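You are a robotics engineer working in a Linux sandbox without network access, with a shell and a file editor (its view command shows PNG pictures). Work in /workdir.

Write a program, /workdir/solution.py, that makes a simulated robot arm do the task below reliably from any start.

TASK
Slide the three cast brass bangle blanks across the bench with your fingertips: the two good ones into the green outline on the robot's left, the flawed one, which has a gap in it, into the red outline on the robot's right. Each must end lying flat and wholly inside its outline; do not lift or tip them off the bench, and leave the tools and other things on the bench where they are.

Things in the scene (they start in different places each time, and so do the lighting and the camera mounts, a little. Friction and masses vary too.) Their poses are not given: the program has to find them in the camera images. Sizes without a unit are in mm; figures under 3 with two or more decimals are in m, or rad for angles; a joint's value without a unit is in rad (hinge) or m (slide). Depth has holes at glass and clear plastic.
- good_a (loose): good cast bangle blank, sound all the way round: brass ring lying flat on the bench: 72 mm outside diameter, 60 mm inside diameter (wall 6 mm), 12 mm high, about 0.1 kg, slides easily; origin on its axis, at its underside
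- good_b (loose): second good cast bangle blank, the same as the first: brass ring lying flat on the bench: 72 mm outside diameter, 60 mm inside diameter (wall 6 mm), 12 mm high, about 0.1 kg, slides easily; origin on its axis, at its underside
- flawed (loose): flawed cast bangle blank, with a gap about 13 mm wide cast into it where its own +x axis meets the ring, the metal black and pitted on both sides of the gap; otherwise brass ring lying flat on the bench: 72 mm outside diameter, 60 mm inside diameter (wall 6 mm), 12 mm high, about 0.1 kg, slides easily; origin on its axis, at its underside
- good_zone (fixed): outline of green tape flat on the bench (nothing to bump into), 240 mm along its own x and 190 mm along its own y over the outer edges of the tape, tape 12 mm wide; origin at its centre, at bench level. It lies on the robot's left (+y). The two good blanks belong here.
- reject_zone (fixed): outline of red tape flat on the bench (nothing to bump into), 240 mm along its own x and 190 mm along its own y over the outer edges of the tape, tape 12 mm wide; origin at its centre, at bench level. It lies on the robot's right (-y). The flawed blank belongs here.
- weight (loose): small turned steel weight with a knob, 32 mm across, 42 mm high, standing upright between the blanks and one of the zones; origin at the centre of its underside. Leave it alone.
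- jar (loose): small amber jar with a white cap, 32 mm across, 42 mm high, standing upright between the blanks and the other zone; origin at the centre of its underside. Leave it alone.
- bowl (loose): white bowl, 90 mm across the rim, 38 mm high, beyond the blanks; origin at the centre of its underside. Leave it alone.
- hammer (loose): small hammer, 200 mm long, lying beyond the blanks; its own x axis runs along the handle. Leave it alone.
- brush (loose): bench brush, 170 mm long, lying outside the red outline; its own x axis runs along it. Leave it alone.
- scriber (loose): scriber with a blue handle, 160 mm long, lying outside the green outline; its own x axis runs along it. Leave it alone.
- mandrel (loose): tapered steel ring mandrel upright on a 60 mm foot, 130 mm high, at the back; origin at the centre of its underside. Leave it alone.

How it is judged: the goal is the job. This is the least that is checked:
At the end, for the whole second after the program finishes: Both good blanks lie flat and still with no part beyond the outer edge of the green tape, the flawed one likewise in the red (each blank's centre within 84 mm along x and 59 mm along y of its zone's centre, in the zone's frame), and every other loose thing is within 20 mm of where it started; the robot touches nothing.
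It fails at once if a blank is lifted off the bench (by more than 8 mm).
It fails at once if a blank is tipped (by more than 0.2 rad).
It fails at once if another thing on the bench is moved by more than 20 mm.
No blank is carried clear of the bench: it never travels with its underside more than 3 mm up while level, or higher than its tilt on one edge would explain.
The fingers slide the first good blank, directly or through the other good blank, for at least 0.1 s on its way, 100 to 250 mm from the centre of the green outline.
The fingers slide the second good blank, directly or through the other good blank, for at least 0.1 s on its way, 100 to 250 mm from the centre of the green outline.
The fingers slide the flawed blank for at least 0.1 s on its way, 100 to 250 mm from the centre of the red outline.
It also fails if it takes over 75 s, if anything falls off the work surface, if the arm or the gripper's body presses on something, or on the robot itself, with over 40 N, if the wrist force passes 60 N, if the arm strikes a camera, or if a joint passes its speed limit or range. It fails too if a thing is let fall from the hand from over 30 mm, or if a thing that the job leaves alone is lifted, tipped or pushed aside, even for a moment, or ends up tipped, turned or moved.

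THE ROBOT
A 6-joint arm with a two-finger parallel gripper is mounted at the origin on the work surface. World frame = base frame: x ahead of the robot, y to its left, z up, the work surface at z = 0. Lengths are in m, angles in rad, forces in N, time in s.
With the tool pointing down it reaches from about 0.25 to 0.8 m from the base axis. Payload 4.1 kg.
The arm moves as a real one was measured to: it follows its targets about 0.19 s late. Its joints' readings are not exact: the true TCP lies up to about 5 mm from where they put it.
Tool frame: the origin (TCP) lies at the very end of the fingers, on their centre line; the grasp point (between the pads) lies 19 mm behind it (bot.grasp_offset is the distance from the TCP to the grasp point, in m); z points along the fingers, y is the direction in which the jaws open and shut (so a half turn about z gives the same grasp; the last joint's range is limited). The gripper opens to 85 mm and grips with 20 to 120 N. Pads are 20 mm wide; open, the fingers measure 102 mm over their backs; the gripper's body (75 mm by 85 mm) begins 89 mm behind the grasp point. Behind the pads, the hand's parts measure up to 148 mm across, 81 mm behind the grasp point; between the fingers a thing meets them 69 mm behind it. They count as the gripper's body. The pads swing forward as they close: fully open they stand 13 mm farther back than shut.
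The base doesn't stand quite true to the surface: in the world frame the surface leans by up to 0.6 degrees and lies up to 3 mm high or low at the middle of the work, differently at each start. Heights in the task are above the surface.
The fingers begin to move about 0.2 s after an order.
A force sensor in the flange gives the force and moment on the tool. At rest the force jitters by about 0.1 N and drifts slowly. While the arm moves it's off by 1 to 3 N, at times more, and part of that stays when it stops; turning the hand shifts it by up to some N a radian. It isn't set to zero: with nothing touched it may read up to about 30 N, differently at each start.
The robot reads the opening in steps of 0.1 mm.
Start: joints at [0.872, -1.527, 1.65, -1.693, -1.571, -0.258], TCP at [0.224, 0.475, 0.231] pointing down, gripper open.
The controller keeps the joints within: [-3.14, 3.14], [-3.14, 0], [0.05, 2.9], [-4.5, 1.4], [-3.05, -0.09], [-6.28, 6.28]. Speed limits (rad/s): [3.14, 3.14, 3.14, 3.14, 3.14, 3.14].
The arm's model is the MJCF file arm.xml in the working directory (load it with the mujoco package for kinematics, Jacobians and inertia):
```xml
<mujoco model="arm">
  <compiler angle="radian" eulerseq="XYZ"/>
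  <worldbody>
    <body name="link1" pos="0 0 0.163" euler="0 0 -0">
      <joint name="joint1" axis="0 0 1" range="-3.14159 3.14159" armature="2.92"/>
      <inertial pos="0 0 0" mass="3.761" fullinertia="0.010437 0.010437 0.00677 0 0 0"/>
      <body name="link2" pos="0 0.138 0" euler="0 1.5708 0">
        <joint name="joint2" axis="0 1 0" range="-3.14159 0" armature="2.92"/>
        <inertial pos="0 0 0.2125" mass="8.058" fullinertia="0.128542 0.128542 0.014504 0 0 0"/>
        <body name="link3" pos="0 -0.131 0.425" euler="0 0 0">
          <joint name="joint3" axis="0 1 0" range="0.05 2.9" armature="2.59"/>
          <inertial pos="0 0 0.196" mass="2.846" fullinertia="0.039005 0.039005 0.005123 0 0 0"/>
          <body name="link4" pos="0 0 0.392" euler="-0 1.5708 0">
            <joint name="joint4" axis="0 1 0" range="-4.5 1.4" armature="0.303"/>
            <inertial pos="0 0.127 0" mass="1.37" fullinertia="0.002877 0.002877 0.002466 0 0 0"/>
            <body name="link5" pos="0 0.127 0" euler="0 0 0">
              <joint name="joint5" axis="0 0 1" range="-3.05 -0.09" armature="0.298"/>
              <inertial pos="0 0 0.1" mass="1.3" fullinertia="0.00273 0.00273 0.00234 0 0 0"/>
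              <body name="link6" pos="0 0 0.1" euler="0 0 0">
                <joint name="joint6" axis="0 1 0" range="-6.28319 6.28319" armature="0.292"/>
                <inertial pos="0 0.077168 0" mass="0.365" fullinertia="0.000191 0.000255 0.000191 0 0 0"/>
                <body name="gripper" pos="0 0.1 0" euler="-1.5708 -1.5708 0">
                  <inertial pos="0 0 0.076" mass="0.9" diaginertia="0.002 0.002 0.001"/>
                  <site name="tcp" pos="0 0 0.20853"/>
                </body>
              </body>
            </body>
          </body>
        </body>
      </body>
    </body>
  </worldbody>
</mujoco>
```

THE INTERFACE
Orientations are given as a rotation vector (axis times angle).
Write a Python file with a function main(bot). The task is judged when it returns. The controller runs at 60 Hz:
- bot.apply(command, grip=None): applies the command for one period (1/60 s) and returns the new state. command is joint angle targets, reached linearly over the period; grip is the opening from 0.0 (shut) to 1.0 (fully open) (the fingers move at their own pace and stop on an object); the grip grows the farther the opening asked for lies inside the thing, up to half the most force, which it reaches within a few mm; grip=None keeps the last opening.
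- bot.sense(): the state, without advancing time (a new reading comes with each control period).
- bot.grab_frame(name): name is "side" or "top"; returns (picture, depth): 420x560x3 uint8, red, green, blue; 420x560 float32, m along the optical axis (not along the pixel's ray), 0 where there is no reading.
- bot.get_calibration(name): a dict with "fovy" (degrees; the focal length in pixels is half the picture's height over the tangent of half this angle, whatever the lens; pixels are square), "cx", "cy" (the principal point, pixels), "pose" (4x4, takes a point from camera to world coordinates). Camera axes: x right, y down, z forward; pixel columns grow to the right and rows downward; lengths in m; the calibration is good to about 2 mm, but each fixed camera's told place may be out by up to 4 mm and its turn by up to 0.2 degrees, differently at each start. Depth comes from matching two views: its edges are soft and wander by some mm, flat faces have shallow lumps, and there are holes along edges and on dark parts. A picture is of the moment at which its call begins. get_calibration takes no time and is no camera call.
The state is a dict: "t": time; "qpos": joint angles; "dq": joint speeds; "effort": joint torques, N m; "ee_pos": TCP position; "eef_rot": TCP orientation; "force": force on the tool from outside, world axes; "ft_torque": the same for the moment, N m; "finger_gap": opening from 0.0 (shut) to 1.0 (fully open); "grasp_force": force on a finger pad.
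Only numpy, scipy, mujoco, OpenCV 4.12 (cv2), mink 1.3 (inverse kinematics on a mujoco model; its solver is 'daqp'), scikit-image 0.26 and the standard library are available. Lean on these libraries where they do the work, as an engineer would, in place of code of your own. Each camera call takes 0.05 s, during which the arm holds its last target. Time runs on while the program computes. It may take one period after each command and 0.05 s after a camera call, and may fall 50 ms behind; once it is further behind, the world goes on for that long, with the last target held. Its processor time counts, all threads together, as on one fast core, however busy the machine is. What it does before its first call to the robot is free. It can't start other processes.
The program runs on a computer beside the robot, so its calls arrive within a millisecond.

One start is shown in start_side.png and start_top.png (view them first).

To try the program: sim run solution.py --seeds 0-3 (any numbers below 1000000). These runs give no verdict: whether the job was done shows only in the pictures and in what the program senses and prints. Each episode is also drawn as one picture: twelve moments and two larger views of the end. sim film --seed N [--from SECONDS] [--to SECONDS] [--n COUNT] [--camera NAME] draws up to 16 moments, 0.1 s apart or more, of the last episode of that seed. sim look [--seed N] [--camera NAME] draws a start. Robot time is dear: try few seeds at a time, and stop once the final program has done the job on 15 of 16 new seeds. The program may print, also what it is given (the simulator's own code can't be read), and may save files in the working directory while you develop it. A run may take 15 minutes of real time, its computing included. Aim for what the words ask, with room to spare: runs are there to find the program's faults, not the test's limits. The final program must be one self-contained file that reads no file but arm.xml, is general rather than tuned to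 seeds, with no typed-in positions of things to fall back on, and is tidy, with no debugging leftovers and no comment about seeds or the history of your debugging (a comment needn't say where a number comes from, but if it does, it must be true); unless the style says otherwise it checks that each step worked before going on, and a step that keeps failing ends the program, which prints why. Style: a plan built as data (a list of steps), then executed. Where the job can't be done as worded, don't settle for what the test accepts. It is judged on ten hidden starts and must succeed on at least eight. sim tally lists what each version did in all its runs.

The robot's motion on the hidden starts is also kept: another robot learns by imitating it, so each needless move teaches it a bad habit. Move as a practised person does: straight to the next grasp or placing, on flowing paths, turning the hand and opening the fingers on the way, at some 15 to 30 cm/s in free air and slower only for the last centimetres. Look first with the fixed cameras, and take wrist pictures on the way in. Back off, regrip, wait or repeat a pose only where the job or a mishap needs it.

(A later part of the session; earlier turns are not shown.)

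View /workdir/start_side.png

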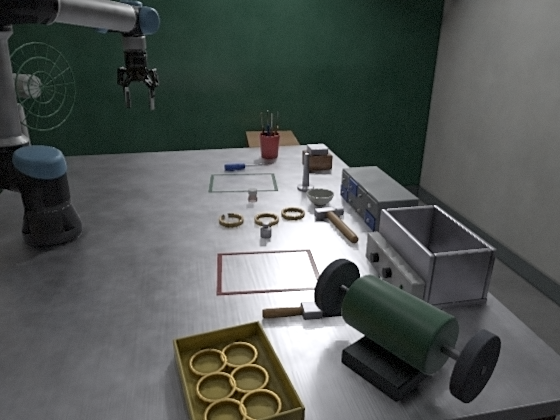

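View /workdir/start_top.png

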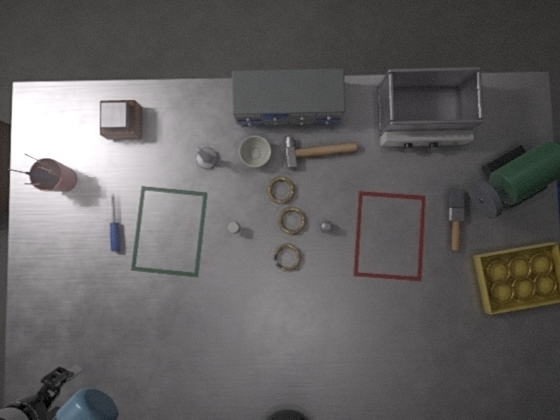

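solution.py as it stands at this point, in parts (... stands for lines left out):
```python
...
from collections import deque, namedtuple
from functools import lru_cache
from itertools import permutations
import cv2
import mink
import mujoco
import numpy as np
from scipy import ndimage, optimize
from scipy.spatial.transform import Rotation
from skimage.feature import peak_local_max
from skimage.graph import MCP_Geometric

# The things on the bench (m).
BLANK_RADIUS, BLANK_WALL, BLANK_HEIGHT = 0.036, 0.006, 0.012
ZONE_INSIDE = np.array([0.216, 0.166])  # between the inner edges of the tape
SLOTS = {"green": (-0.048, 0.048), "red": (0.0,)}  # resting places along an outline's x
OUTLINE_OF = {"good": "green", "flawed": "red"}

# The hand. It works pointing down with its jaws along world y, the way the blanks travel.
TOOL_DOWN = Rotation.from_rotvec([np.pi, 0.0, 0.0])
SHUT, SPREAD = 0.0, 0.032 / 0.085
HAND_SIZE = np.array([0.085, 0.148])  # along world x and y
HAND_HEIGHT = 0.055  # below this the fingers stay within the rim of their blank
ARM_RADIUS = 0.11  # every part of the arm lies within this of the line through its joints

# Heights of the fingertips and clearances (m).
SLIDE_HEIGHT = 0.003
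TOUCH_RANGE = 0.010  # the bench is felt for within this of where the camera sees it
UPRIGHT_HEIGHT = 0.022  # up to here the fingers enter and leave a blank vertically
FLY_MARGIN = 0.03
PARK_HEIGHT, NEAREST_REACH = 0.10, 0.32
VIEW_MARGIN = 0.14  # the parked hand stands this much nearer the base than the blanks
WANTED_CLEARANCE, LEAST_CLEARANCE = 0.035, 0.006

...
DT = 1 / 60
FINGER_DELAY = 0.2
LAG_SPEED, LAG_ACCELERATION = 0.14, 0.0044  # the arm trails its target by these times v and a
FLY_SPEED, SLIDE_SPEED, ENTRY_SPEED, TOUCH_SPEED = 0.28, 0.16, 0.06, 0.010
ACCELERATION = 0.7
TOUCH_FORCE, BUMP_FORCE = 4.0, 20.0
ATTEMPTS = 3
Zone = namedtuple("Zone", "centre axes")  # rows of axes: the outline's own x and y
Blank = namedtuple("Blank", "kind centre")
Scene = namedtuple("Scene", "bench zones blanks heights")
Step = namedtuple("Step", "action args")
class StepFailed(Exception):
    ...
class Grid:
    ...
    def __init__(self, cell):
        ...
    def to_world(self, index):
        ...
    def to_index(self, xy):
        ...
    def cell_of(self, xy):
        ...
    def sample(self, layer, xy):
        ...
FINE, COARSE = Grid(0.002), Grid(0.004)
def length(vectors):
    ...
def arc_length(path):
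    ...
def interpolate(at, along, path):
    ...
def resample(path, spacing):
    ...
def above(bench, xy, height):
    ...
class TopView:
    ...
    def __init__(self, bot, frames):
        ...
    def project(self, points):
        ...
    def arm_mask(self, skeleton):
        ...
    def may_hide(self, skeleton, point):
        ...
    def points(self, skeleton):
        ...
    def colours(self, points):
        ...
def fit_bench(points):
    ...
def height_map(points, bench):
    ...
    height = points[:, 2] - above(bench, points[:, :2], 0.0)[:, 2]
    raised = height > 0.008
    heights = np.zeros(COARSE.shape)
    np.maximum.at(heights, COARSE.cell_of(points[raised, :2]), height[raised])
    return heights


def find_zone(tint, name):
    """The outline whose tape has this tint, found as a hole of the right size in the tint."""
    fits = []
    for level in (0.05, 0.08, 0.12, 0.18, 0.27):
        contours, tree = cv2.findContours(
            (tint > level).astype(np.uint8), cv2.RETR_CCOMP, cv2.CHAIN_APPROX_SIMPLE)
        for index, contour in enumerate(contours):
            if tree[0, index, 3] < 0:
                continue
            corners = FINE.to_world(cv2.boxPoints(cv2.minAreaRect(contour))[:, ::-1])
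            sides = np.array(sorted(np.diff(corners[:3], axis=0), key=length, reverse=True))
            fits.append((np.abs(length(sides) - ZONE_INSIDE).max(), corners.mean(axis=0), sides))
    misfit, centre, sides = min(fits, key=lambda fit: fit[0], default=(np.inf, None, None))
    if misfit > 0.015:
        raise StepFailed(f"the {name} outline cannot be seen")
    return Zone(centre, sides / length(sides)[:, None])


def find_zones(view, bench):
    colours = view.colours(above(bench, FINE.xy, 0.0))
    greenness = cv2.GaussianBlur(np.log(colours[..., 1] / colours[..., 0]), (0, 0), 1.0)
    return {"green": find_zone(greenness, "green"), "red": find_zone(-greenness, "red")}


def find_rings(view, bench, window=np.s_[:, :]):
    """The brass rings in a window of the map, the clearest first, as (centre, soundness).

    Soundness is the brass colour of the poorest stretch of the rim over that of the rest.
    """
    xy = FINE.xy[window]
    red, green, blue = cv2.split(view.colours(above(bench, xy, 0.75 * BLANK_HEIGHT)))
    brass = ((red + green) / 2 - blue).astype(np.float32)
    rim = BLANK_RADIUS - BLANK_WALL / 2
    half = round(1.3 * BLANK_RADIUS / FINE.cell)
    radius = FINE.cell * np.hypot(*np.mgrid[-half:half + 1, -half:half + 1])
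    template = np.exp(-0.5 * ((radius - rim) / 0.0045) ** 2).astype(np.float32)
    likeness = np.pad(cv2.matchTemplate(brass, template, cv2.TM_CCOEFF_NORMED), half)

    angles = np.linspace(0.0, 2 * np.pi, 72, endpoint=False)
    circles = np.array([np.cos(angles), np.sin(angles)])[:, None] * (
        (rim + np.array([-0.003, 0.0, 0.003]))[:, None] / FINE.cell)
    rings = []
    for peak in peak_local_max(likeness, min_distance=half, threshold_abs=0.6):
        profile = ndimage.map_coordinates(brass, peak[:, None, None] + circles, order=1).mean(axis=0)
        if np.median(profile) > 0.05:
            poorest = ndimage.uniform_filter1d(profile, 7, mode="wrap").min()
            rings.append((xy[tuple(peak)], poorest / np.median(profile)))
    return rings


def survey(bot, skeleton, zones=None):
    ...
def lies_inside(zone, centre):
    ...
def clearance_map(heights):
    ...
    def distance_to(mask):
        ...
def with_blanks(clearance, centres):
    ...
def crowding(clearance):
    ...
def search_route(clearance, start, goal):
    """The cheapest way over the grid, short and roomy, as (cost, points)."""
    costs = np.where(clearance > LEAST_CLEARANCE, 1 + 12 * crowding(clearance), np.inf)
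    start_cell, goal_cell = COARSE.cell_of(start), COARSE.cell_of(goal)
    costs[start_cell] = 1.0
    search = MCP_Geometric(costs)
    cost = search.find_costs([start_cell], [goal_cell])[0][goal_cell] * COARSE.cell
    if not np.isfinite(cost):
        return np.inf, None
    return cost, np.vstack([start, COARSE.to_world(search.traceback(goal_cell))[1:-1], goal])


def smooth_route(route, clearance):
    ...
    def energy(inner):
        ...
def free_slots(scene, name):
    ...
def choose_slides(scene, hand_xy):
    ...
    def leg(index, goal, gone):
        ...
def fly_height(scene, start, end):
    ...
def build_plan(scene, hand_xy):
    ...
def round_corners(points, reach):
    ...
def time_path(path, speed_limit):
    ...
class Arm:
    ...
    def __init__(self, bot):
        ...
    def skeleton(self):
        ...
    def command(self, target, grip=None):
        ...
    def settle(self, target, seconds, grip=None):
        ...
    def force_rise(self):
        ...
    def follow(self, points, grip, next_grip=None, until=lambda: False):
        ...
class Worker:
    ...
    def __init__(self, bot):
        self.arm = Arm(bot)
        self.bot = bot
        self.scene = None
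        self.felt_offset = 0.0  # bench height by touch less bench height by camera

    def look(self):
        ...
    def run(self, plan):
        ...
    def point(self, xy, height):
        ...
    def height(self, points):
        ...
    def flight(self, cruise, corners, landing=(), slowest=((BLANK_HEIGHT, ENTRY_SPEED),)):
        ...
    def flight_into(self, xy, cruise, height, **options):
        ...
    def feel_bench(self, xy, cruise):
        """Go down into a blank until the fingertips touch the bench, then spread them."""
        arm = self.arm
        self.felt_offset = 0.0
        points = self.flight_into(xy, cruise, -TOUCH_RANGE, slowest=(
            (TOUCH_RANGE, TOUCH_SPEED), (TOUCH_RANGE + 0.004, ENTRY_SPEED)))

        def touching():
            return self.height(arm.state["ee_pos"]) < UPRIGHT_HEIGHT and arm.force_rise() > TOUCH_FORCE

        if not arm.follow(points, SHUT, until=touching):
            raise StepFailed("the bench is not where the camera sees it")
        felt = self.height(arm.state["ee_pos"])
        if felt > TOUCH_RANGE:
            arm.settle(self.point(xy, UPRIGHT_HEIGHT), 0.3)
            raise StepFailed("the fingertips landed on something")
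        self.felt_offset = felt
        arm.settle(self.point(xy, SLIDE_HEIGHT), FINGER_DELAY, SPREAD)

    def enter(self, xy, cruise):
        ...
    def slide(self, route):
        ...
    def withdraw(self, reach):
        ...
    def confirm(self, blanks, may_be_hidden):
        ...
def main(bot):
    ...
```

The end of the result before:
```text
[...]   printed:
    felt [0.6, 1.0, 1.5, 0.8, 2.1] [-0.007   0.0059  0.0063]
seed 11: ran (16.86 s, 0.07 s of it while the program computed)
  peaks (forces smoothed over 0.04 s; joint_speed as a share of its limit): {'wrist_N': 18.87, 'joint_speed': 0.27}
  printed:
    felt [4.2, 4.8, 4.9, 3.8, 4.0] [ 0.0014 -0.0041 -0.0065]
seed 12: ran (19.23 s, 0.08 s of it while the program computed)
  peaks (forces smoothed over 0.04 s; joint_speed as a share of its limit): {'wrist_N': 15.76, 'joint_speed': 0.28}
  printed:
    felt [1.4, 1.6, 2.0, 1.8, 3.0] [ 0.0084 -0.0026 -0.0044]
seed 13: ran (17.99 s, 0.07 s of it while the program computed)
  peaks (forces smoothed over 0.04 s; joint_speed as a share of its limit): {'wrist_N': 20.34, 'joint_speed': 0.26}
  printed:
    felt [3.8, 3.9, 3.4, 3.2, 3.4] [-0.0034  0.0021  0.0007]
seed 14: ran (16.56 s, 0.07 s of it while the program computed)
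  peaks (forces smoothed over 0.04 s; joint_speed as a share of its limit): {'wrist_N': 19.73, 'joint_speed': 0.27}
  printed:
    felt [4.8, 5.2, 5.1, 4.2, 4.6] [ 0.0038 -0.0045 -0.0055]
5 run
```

```bash
cd /workdir; sed -i 's/^SLIDE_HEIGHT = 0.003$/SLIDE_HEIGHT = 0.0035/' solution.py; rm logs/*; cat solution.py tail.py > dev.py; sim run dev.py --seeds 20-25; python3 off.py 'logs/*' >off.txt; cat off.txt
```

View /workdir/t.png

```text
seed 20: ran (20.51 s, 0.36 s of it while the program computed)
  peaks (forces smoothed over 0.04 s; joint_speed as a share of its limit): {'wrist_N': 17.98, 'joint_speed': 0.22}
  printed:
    felt -3.3 mm; cam bench z 4.6 sound [0.85, 0.88, 0.19]
      hidden flawed
     18.88 flawed err [-3.  6.] in zone [-2.  6.] snd 0.22
     18.88 good err [ 6. -4.] in zone [-54.  -4.] snd 0.89
     18.88 good err [-4. -8.] in zone [52. -8.] snd 0.87
    All three blanks lie inside their outlines.
      obstacle shifts mm [0.9, 1.5, 2.4, 1.8, 1.5]
       logs/1799216160075228.pkl
seed 21: ran (2.01 s, 0.11 s of it while the program computed)
  peaks (forces smoothed over 0.04 s; joint_speed as a share of its limit): {'wrist_N': 0.03, 'joint_speed': 0.0}
  printed:
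    Attempt 1 failed: the green outline cannot be seen
    Attempt 2 failed: the green outline cannot be seen
    Attempt 3 failed: the green outline cannot be seen
    Giving up.
       logs/1799216140034377.pkl
seed 22: ran (19.01 s, 0.17 s of it while the program computed)
  peaks (forces smoothed over 0.04 s; joint_speed as a share of its limit): {'wrist_N': 22.72, 'joint_speed': 0.25}
  printed:
    felt 2.3 mm; cam bench z -1.9 sound [0.79, 0.86, 0.09]
      hidden flawed
     17.46 good err [-4. -5.] in zone [-52.  -5.] snd 0.85
     17.46 flawed err [-6.  6.] in zone [-6.  6.] snd 0.15
     17.46 good err [ 2. -2.] in zone [50. -2.] snd 0.94
    All three blanks lie inside their outlines.
      obstacle shifts mm [0.9, 0.3, 1.0, 1.7, 1.2]
       logs/1799216161485378.pkl
seed 23: ran (19.69 s, 0.26 s of it while the program computed)
  peaks (forces smoothed over 0.04 s; joint_speed as a share of its limit): {'wrist_N': 19.67, 'joint_speed': 0.27}
  printed:
    felt -1.7 mm; cam bench z 5.3 sound [0.76, 0.83, 0.11]
     18.07 flawed err [-8.  4.] in zone [8. 4.] snd 0.16
     18.07 good err [-2. -6.] in zone [49. -7.] snd 0.84
     18.07 good err [ 3. -5.] in zone [-51.  -5.] snd 0.82
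    All three blanks lie inside their outlines.
      obstacle shifts mm [0.6, 0.6, 0.7, 0.7, 1.0]
       logs/1799216161472963.pkl
seed 24: ran (19.18 s, 0.27 s of it while the program computed)
  peaks (forces smoothed over 0.04 s; joint_speed as a share of its limit): {'wrist_N': 19.15, 'joint_speed': 0.26}
  printed:
    felt 5.0 mm; cam bench z -3.5 sound [0.79, 0.84, 0.16]
     17.57 good err [-7.  2.] in zone [55.  2.] snd 0.78
     17.57 flawed err [7. 9.] in zone [-7. 10.] snd 0.17
     17.57 good err [1. 6.] in zone [-49.   6.] snd 0.88
    All three blanks lie inside their outlines.
      obstacle shifts mm [0.2, 0.4, 2.9, 0.4, 0.6]
       logs/1799216167670224.pkl
seed 25: ran (18.27 s, 0.19 s of it while the program computed)
  peaks (forces smoothed over 0.04 s; joint_speed as a share of its limit): {'wrist_N': 21.09, 'joint_speed': 0.23}
  printed:
    felt 7.8 mm; cam bench z -4.9 sound [0.84, 0.86, 0.18]
     16.73 good err [-5. -3.] in zone [53. -4.] snd 0.87
     16.73 good err [3. 3.] in zone [-51.   3.] snd 0.78
     16.73 flawed err [-3.  8.] in zone [-2.  8.] snd 0.10
    All three blanks lie inside their outlines.
      obstacle shifts mm [2.0, 1.1, 1.0, 0.7, 4.5]
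       logs/1799216191056967.pkl
seed 20 drawn, picture: /workdir/pics/film_19_20.png
seed 22 drawn, picture: /workdir/pics/film_19_22.png
seed 23 drawn, picture: /workdir/pics/film_19_23.png
seed 24 drawn, picture: /workdir/pics/film_19_24.png
seed 25 drawn, picture: /workdir/pics/film_19_25.png
6 run
Traceback (most recent call last):
  File "/workdir/off.py", line 13, in <module>
    t=time.process_time(); sc=S.survey(b,SK); t1=time.process_time()
                              ~~~~~~~~^^^^^^
  File "/workdir/solution.py", line 239, in survey
    zones = zones or find_zones(view, bench)
                     ~~~~~~~~~~^^^^^^^^^^^^^
  File "/workdir/solution.py", line 204, in find_zones
    return {"green": find_zone(greenness, "green"), "red": find_zone(-greenness, "red")}
                     ~~~~~~~~~^^^^^^^^^^^^^^^^^^^^
  File "/workdir/solution.py", line 197, in find_zone
    raise StepFailed(f"the {name} outline cannot be seen")
solution.StepFailed: the green outline cannot be seen
```

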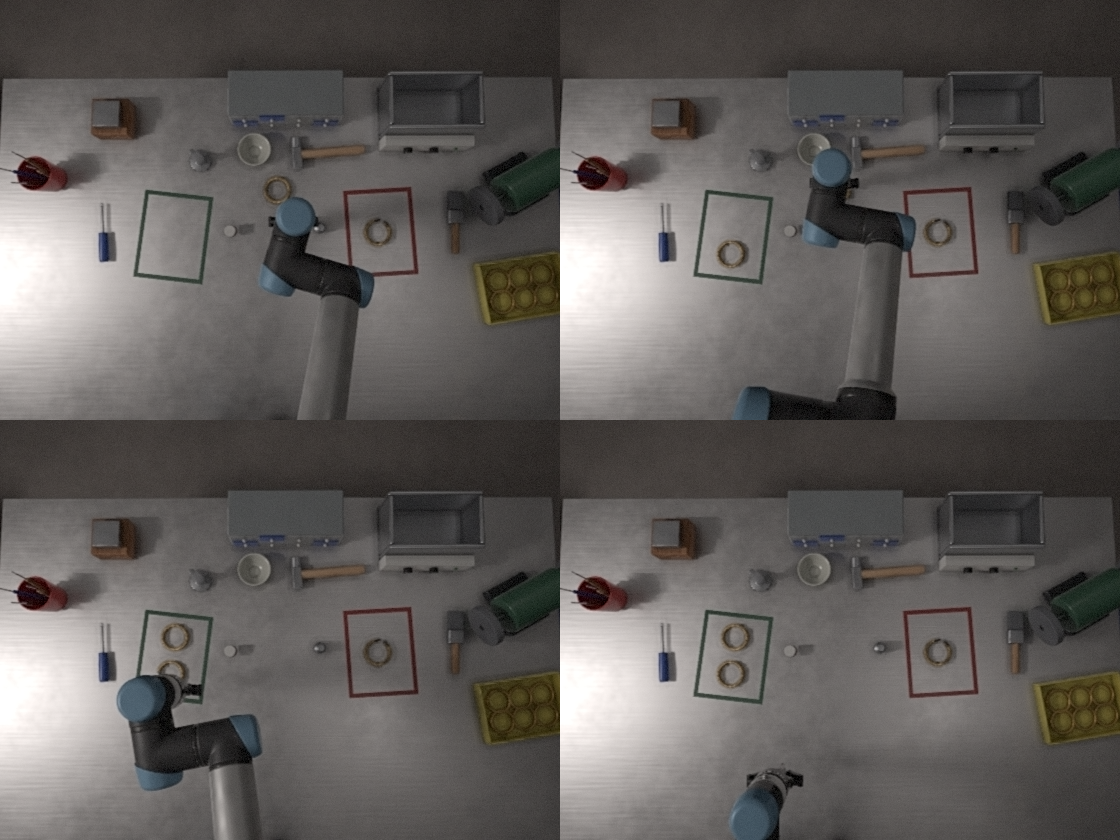

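```bash
cd /workdir; python3 - <<'E'
import pickle,numpy as np,cv2,solution as S
d=pickle.load(open('logs/1799216140034377.pkl','rb'))
class B:
    i=0
    def grab_frame(s,n): s.i+=1; return d[n][s.i%4]
    def get_calibration(s,n): return d['top_cal']
v=S.TopView(B(),4);c=v.colours(S.above(np.zeros(3),S.FINE.xy,0.))
g=np.log(c[...,1]/c[...,0])
a=np.clip(c*100,0,255)[...,::-1];b=np.clip(g*800+128,0,255)[...,None].repeat(3,2)
o=np.hstack([np.vstack([a[::-1,::-1],b[::-1,::-1]]),cv2.resize(d['top'][0][0][...,::-1],(800,600))])
cv2.imwrite('t.png',o.astype('u1'))
E
```

View /workdir/t.png

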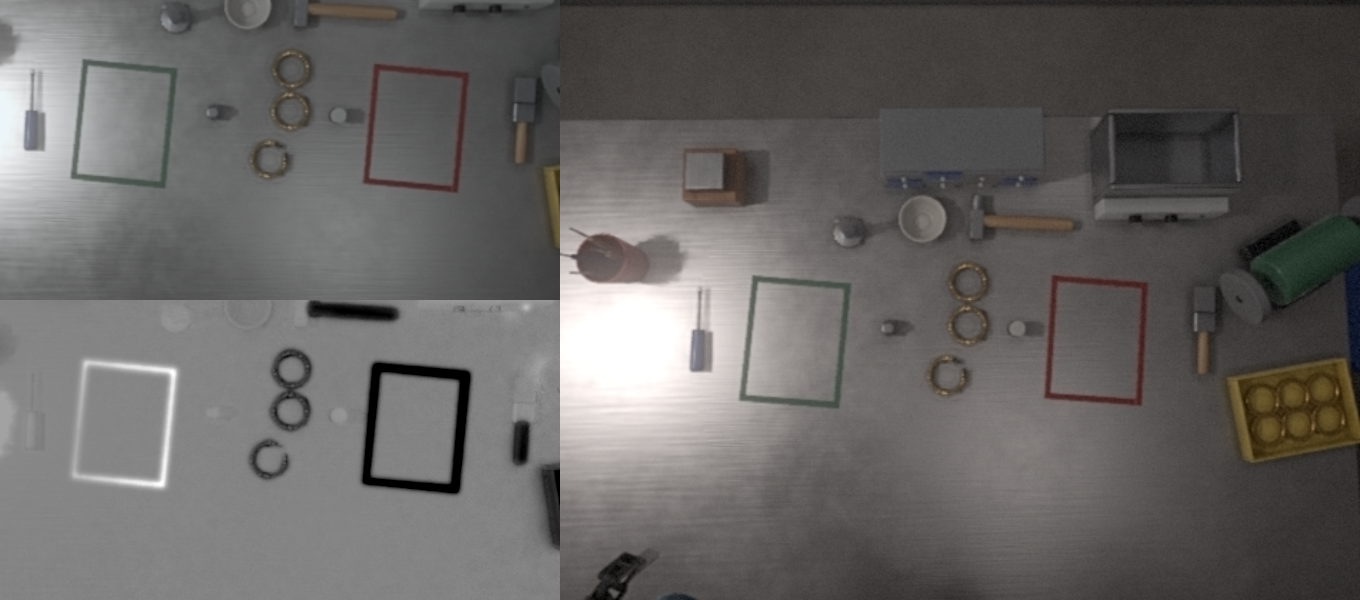

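```bash
cd /workdir; python3 - <<'E'
s=open('solution.py').read()
def rep(a,b):
    global s
    assert s.count(a)==1,a
    s=s.replace(a,b)
def between(a,b,new):
    global s
    i=s.index(a);j=s.index(b,i)
    s=s[:i]+new+s[j:]
between("def find_zone(","def find_rings",'''def zone_axes(angle):
    return np.array([[np.cos(angle), np.sin(angle)], [-np.sin(angle), np.cos(angle)]])


def find_zone(tint, name):
    """Fit the outline's known shape to thin lines of a tint; glare may wash part of it out."""
    lines = cv2.morphologyEx(tint, cv2.MORPH_TOPHAT, np.ones((11, 11), np.uint8))
    lines = cv2.GaussianBlur(np.tanh(lines / 0.05), (0, 0), 1.5)
    corners = np.array([[1, 1], [1, -1], [-1, -1], [-1, 1], [1, 1]]) * (ZONE_INSIDE + TAPE_WIDTH) / 2
    tape = resample(corners, COARSE.cell)

    def along_tape(pose):
        return FINE.sample(lines, pose[:2] + tape @ zone_axes(pose[2]))

    coarse_lines = COARSE.resampled(lines, FINE)
    half = int(length(corners[0]) / COARSE.cell) + 1
    guesses = []
    for angle in np.linspace(-np.pi / 2, np.pi / 2, 36, endpoint=False):
        kernel = np.zeros((2 * half + 1,) * 2, np.float32)
        kernel[tuple(np.rint(tape @ zone_axes(angle) / COARSE.cell + half).astype(int).T)] = 1.0
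        score = cv2.filter2D(coarse_lines, -1, kernel / kernel.sum(), borderType=cv2.BORDER_CONSTANT)
        guesses.append((score.max(), *COARSE.xy.reshape(-1, 2)[score.argmax()], angle))
    guess = np.array(max(guesses)[1:])
    simplex = guess + np.vstack([np.zeros(3), np.diag([0.003, 0.003, 0.03])])
    pose = optimize.minimize(lambda pose: -along_tape(pose).mean(), guess, method="Nelder-Mead",
                             options={"initial_simplex": simplex, "xatol": 5e-4}).x
    if np.mean(along_tape(pose) > 0.25) < 0.55:
        raise StepFailed(f"the {name} outline cannot be seen")
    return Zone(pose[:2], zone_axes(pose[2]))


def find_zones(view, bench):
    colours = view.colours(above(bench, FINE.xy, 0.0))
    greenness = cv2.GaussianBlur(np.log(colours[..., 1] / colours[..., 0]), (0, 0), 1.0)
    return {"green": find_zone(greenness, "green"), "red": find_zone(-greenness, "red")}


''')
rep("COARSE.resampled(lines, FINE)","FINE.sample(lines, COARSE.xy)")
rep("ZONE_INSIDE = np","TAPE_WIDTH = 0.012\nZONE_INSIDE = np")
rep('''    costs = np.where(clearance > LEAST_CLEARANCE, 1 + 12 * crowding(clearance), np.inf)
    start_cell, goal_cell = COARSE.cell_of(start), COARSE.cell_of(goal)
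    costs[start_cell] = 1.0
''','''    start_cell, goal_cell = COARSE.cell_of(start), COARSE.cell_of(goal)
    passable = clearance >= min(LEAST_CLEARANCE, clearance[start_cell])
    costs = np.where(passable, 1 + 12 * crowding(clearance), np.inf)
''')
rep("TOUCH_RANGE = 0.010  # the bench is felt for within this of where the camera sees it","TOUCH_RANGE = 0.010  # the bench is felt for within this of where it is expected")
rep('''        self.felt_offset = 0.0
        points''','''        # The camera's depth gives the bench's lean well, but its level less well than z = 0 does.
        middle = np.mean([zone.centre for zone in self.scene.zones.values()], axis=0)
        self.felt_offset = -above(self.scene.bench, middle, 0.0)[2]
        points''')
rep("self.felt_offset = felt","self.felt_offset += felt")
rep("the bench is not where the camera sees it","the fingertips did not find the bench")
open('solution.py','w').write(s)
E
python3 off.py 'logs/*'; cp t.png t2.png; sim look --seed 100 --camera top; time (for i in $(seq 101 139); do sim look --seed $i --camera top >/dev/null; done); ls pics
```

View /workdir/t2.png

```text
logs/1799216140034377.pkl t 0.59 0.41 [-0.0064 -0.0015  0.0074] [0.78, 0.78, 0.19] [[0.5, 0.02], [0.596, -0.022], [0.68, -0.024]]
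 cruise 0.052   len 0.31 clear 0.036 start 0.089 cruise 0.072   len 0.37 clear 0.035 start 0.038 cruise 0.072   len 0.34 clear 0.035 start 0.044
logs/1799216160075228.pkl t 0.70 0.39 [ 0.0043 -0.0094  0.0024] [0.85, 0.88, 0.19] [[0.492, -0.008], [0.684, -0.048], [0.582, -0.042]]
 cruise 0.052   len 0.33 clear 0.054 start 0.103 cruise 0.072   len 0.37 clear 0.031 start 0.033 cruise 0.072   len 0.36 clear 0.034 start 0.035
logs/1799216161472963.pkl t 0.73 0.40 [ 0.0034 -0.0056  0.0035] [0.76, 0.83, 0.12] [[0.494, -0.006], [0.68, 0.014], [0.578, -0.006]]
 cruise 0.052   len 0.30 clear 0.036 start 0.081 cruise 0.072   len 0.34 clear 0.034 start 0.058 cruise 0.072   len 0.30 clear 0.034 start 0.056
logs/1799216161485378.pkl t 0.66 0.26 [-0.0026 -0.0018 -0.0006] [0.86, 0.79, 0.09] [[0.584, -0.016], [0.482, 0.004], [0.678, -0.038]]
 cruise 0.052   len 0.28 clear 0.043 start 0.093 cruise 0.073   len 0.32 clear 0.034 start 0.048 cruise 0.073   len 0.34 clear 0.035 start 0.046
logs/1799216167670224.pkl t 0.67 0.31 [ 0.0052  0.0098 -0.0064] [0.79, 0.84, 0.16] [[0.67, -0.008], [0.49, 0.034], [0.588, -0.036]]
 cruise 0.052   len 0.27 clear 0.041 start 0.086 cruise 0.072   len 0.33 clear 0.029 start 0.046 cruise 0.072   len 0.38 clear 0.028 start 0.028
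logs/1799216191056967.pkl t 0.62 0.28 [-0.0093 -0.0031 -0.0005] [0.84, 0.86, 0.18] [[0.58, 0.026], [0.482, -0.024], [0.68, 0.026]]
 cruise 0.052   len 0.30 clear 0.051 start 0.087 cruise 0.072   len 0.28 clear 0.029 start 0.035 cruise 0.072   len 0.37 clear 0.034 start 0.054
picture: /workdir/pics/look_1.png
film_13_10.png
film_13_11.png
film_13_12.png
film_13_13.png
film_13_14.png
film_19_20.png
film_19_22.png
film_19_23.png
film_19_24.png
film_19_25.png
film_7_0.png
film_8_0.png
look_1.png
look_10.png
look_11.png
look_12.png
look_13.png
look_14.png
look_15.png
look_16.png
look_17.png
look_18.png
look_19.png
look_2.png
look_20.png
look_21.png
look_22.png
look_23.png
look_24.png
look_25.png
look_26.png
look_27.png
look_28.png
look_29.png
look_3.png
look_30.png
look_31.png
look_32.png
look_33.png
look_34.png
look_35.png
look_36.png
look_37.png
look_38.png
look_39.png
look_4.png
look_40.png
look_5.png
look_6.png
look_7.png
look_8.png
look_9.png

real	1m42.944s
user	0m1.251s
sys	0m0.324s
```

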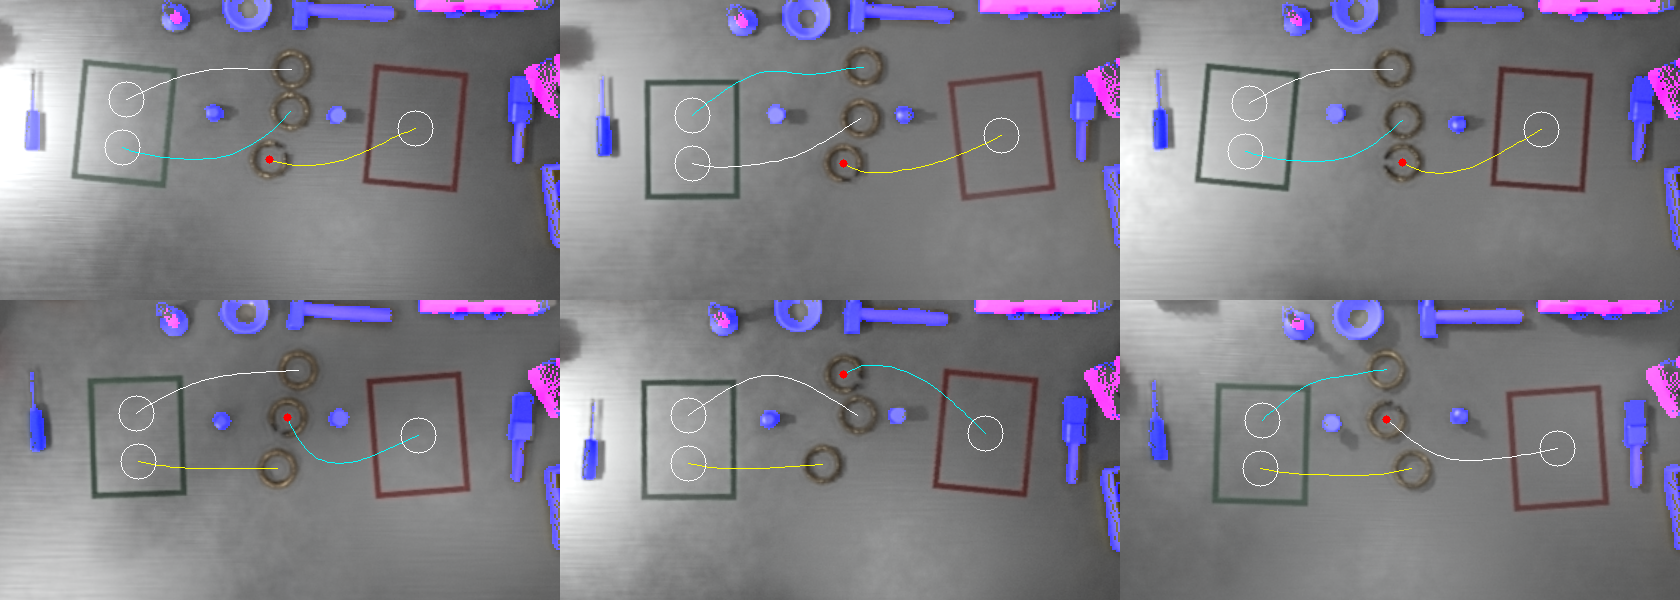

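```bash
cd /workdir; cat > looks.py <<'E'
import pickle,glob,numpy as np,cv2,solution as S,time
cal=pickle.load(open(sorted(glob.glob('data/*'))[0],'rb'))['top_cal']
from scipy.spatial.transform import Rotation as R
P=np.eye(4);P[:3,:3]=R.from_matrix([[0,-.9963,.0855],[-1,0,0],[0,-.0855,-.9963]]).as_matrix();P[:3,3]=.545,0,1.19;cal['pose']=P
class B:
    def grab_frame(s,n): return im,np.zeros(im.shape[:2],'f4')
    def get_calibration(s,n): return cal
T=[]
for i in range(1,41):
    im=cv2.imread(f'pics/look_{i}.png')[...,::-1]
    if im.shape[0]!=420: im=cv2.resize(im,(560,420),interpolation=cv2.INTER_AREA)
    v=S.TopView(B(),1);b=np.zeros(3)
    o=(v.colours(S.above(b,S.FINE.xy,0.))*np.median(im)).clip(0,255).astype('u1')
    px=lambda p:tuple(int(round(a)) for a in S.FINE.to_index(p)[::-1])
    try:
        for z in S.find_zones(v,b).values():
            for c in np.array([[1,1],[1,-1],[-1,-1],[-1,1]])*[.114,.089]: cv2.circle(o,px(z.centre+c@z.axes),3,(0,0,255),-1)
    except S.StepFailed as e: print(e)
    r=S.find_rings(v,b);print(i,sorted(round(float(s),2) for c,s in r),end=' | ')
    if r: cv2.circle(o,px(min(r,key=lambda x:x[1])[0]),5,(255,0,0),-1)
    T.append(cv2.resize(o[::-1,::-1,::-1][:240,30:530],None,fx=.75,fy=.75,interpolation=cv2.INTER_AREA))
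cv2.imwrite('t.png',np.vstack([np.hstack(T[i:i+5]) for i in range(0,40,5)]))
E
python3 looks.py
```

View /workdir/t.png

```text
1 [0.22, 0.75, 0.77] | 2 [0.22, 0.86, 0.87] | 3 [0.09, 0.77, 0.81] | 4 [0.14, 0.77, 0.83] | 5 [0.16, 0.84, 0.86] | 6 [0.16, 0.81, 0.84] | 7 [0.07, 0.71, 0.78] | 8 [0.11, 0.78, 0.86] | 9 [0.17, 0.73, 0.93] | 10 [0.04, 0.86, 0.87] | 11 [0.23, 0.8, 0.92] | 12 [0.14, 0.77, 0.79] | 13 [0.1, 0.7, 0.8] | 14 [0.19, 0.78, 0.79] | 15 [0.2, 0.78, 0.78] | 16 [0.14, 0.81, 0.81] | 17 [0.13, 0.88, 0.9] | 18 [0.14, 0.84, 0.85] | 19 [0.16, 0.81, 0.85] | 20 [0.18, 0.88, 0.92] | 21 [0.11, 0.77, 0.82] | 22 [0.25, 0.78, 0.8] | 23 [0.17, 0.85, 0.87] | 24 [0.12, 0.88, 0.9] | 25 [0.06, 0.86, 0.91] | 26 [0.12, 0.77, 0.81] | 27 [0.16, 0.77, 0.83] | 28 [0.08, 0.82, 0.85] | 29 [0.11, 0.68, 0.77] | 30 [0.15, 0.77, 0.9] | 31 [0.14, 0.79, 0.8] | 32 [0.2, 0.76, 0.81] | 33 [0.08, 0.87, 0.87] | 34 [0.11, 0.81, 0.84] | 35 [0.13, 0.72, 0.86] | 36 [0.16, 0.81, 0.86] | 37 [0.16, 0.75, 0.8] | 38 [0.15, 0.86, 0.88] | 39 [0.14, 0.74, 0.82] | 40 [0.26, 0.83, 0.86] |
```

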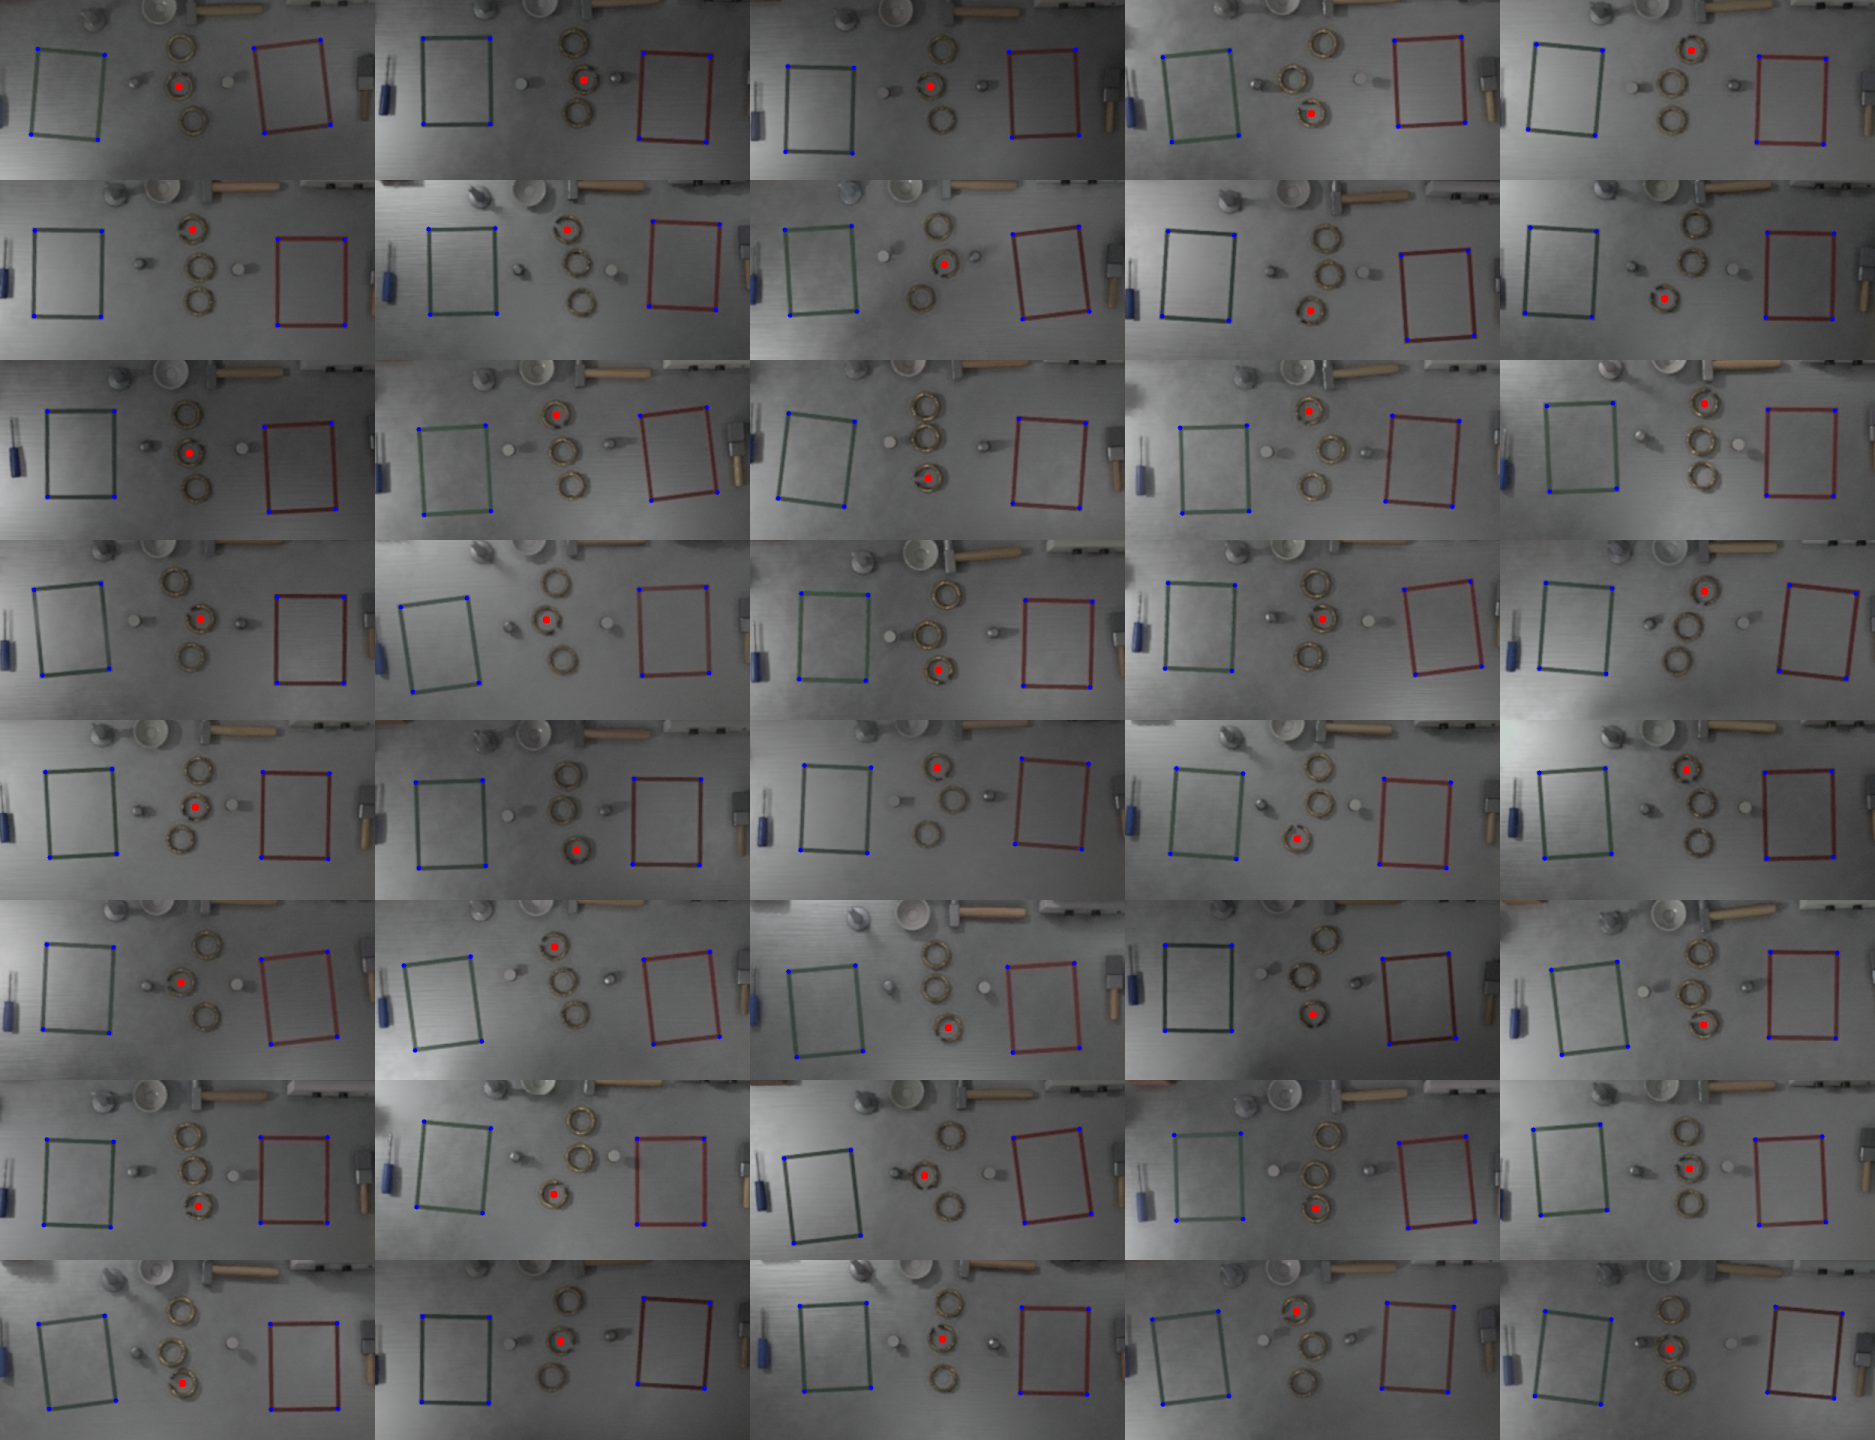

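```bash
cd /workdir; sed -i 's/^HAND_HEIGHT = 0.055 .*/HAND_HEIGHT = 0.055  # taller things must be kept clear of the whole hand/' solution.py; mkdir -p old; mv logs/* old/; cat solution.py tail.py > dev.py; for s in 21 139 132 112; do sim run dev.py --seeds $s | grep -v '^1 run'; done; python3 off.py 'logs/*'
cat dev.py - > fault.py <<'E'
_sl=Worker.slide;_n=[0]
def _bad(self,route):
    _n[0]+=1
    _sl(self,route[:len(route)//2] if _n[0]==1 else route)
Worker.slide=_bad
E
sim run fault.py --seeds 107
```

View /workdir/t.png

```text
seed 21: ran (19.52 s, 0.23 s of it while the program computed)
  peaks (forces smoothed over 0.04 s; joint_speed as a share of its limit): {'wrist_N': 17.83, 'joint_speed': 0.27}
  printed:
    felt -0.1 mm; cam bench z 4.2 sound [0.77, 0.78, 0.2]
     17.98 flawed err [-1. 14.] in zone [-2. 14.] snd 0.23
     17.98 good err [0. 1.] in zone [-48.   1.] snd 0.81
     17.98 good err [5. 3.] in zone [52.  3.] snd 0.87
    All three blanks lie inside their outlines.
      obstacle shifts mm [0.3, 0.4, 1.2, 0.5, 1.0]
       logs/1799216434364356.pkl
seed 21 drawn, picture: /workdir/pics/film_20_21.png
seed 139: ran (18.91 s, 0.38 s of it while the program computed)
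  peaks (forces smoothed over 0.04 s; joint_speed as a share of its limit): {'wrist_N': 17.95, 'joint_speed': 0.25}
  printed:
    felt 0.2 mm; cam bench z 3.4 sound [0.82, 0.85, 0.25]
     17.31 good err [ 0. -6.] in zone [-47.  -6.] snd 0.90
     17.31 good err [ 7. -3.] in zone [55. -2.] snd 0.91
     17.31 flawed err [3. 6.] in zone [2. 6.] snd 0.26
    All three blanks lie inside their outlines.
      obstacle shifts mm [0.3, 1.0, 4.3, 1.1, 1.1]
       logs/1799216458723889.pkl
seed 139 drawn, picture: /workdir/pics/film_21_139.png
seed 132: ran (20.15 s, 0.42 s of it while the program computed)
  peaks (forces smoothed over 0.04 s; joint_speed as a share of its limit): {'wrist_N': 17.97, 'joint_speed': 0.26}
  printed:
    felt 3.7 mm; cam bench z -0.5 sound [0.85, 0.86, 0.09]
     18.53 good err [ 0. -6.] in zone [-48.  -6.] snd 0.79
     18.53 flawed err [-6.  4.] in zone [-5.  5.] snd 0.28
     18.53 good err [ 7. -1.] in zone [55. -1.] snd 0.68
    All three blanks lie inside their outlines.
      obstacle shifts mm [0.6, 0.1, 0.4, 0.3, 1.5]
       logs/1799216482481997.pkl
seed 132 drawn, picture: /workdir/pics/film_22_132.png
seed 112: ran (20.25 s, 0.38 s of it while the program computed)
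  peaks (forces smoothed over 0.04 s; joint_speed as a share of its limit): {'wrist_N': 19.07, 'joint_speed': 0.26}
  printed:
    felt 3.3 mm; cam bench z -5.6 sound [0.8, 0.7, 0.11]
     18.62 flawed err [ 0. 11.] in zone [-1. 11.] snd 0.18
     18.62 good err [-4. -1.] in zone [-52.  -1.] snd 0.77
     18.62 good err [5. 4.] in zone [52.  5.] snd 0.84
    All three blanks lie inside their outlines.
      obstacle shifts mm [0.6, 0.7, 2.1, 1.4, 0.6]
       logs/1799216507252506.pkl
seed 112 drawn, picture: /workdir/pics/film_23_112.png
logs/1799216434364356.pkl t 0.53 0.24 [-0.0064 -0.0015  0.0074] [0.78, 0.78, 0.19] [[0.5, 0.02], [0.596, -0.022], [0.68, -0.024]]
 cruise 0.052   len 0.31 clear 0.036 start 0.089 cruise 0.072   len 0.37 clear 0.035 start 0.038 cruise 0.072   len 0.34 clear 0.035 start 0.044
logs/1799216458723889.pkl t 0.67 0.24 [-0.0067  0.0025  0.0067] [0.82, 0.86, 0.25] [[0.584, 0.042], [0.686, 0.042], [0.5, 0.022]]
 cruise 0.052   len 0.29 clear 0.072 start 0.084 cruise 0.071   len 0.28 clear 0.034 start 0.035 cruise 0.071   len 0.40 clear 0.023 start 0.023
logs/1799216482481997.pkl t 0.57 0.22 [ 0.0065 -0.0012 -0.0038] [0.85, 0.86, 0.1] [[0.584, 0.042], [0.5, -0.02], [0.686, -0.028]]
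 cruise 0.052   len 0.34 clear 0.070 start 0.081 cruise 0.073   len 0.38 clear 0.026 start 0.026 cruise 0.072   len 0.37 clear 0.036 start 0.036
logs/1799216507252506.pkl t 0.57 0.24 [ 0.0086 -0.0032 -0.0097] [0.79, 0.69, 0.12] [[0.488, 0.024], [0.592, 0.03], [0.676, 0.032]]
 cruise 0.052   len 0.33 clear 0.036 start 0.083 cruise 0.071   len 0.36 clear 0.033 start 0.042 cruise 0.074   len 0.31 clear 0.035 start 0.049
seed 107: ran (26.09 s, 0.56 s of it while the program computed)
  peaks (forces smoothed over 0.04 s; joint_speed as a share of its limit): {'wrist_N': 19.29, 'joint_speed': 0.27}
  printed:
    felt 2.9 mm; cam bench z -1.6 sound [0.78, 0.84, 0.13]
    Attempt 1 failed: confirm: a good blank is not where it belongs in the green outline
    felt 2.7 mm; cam bench z -1.2 sound [0.78, 0.84, 0.13]
     24.48 flawed err [1. 6.] in zone [1. 5.] snd 0.15
     24.48 good err [ 5. -5.] in zone [53. -5.] snd 0.90
     24.48 good err [ -1. -10.] in zone [-49.  -9.] snd 0.89
    All three blanks lie inside their outlines.
      obstacle shifts mm [1.0, 0.4, 1.0, 1.0, 1.0]
       logs/1799216543046048.pkl
seed 107 drawn, picture: /workdir/pics/film_24_107.png
1 run
```

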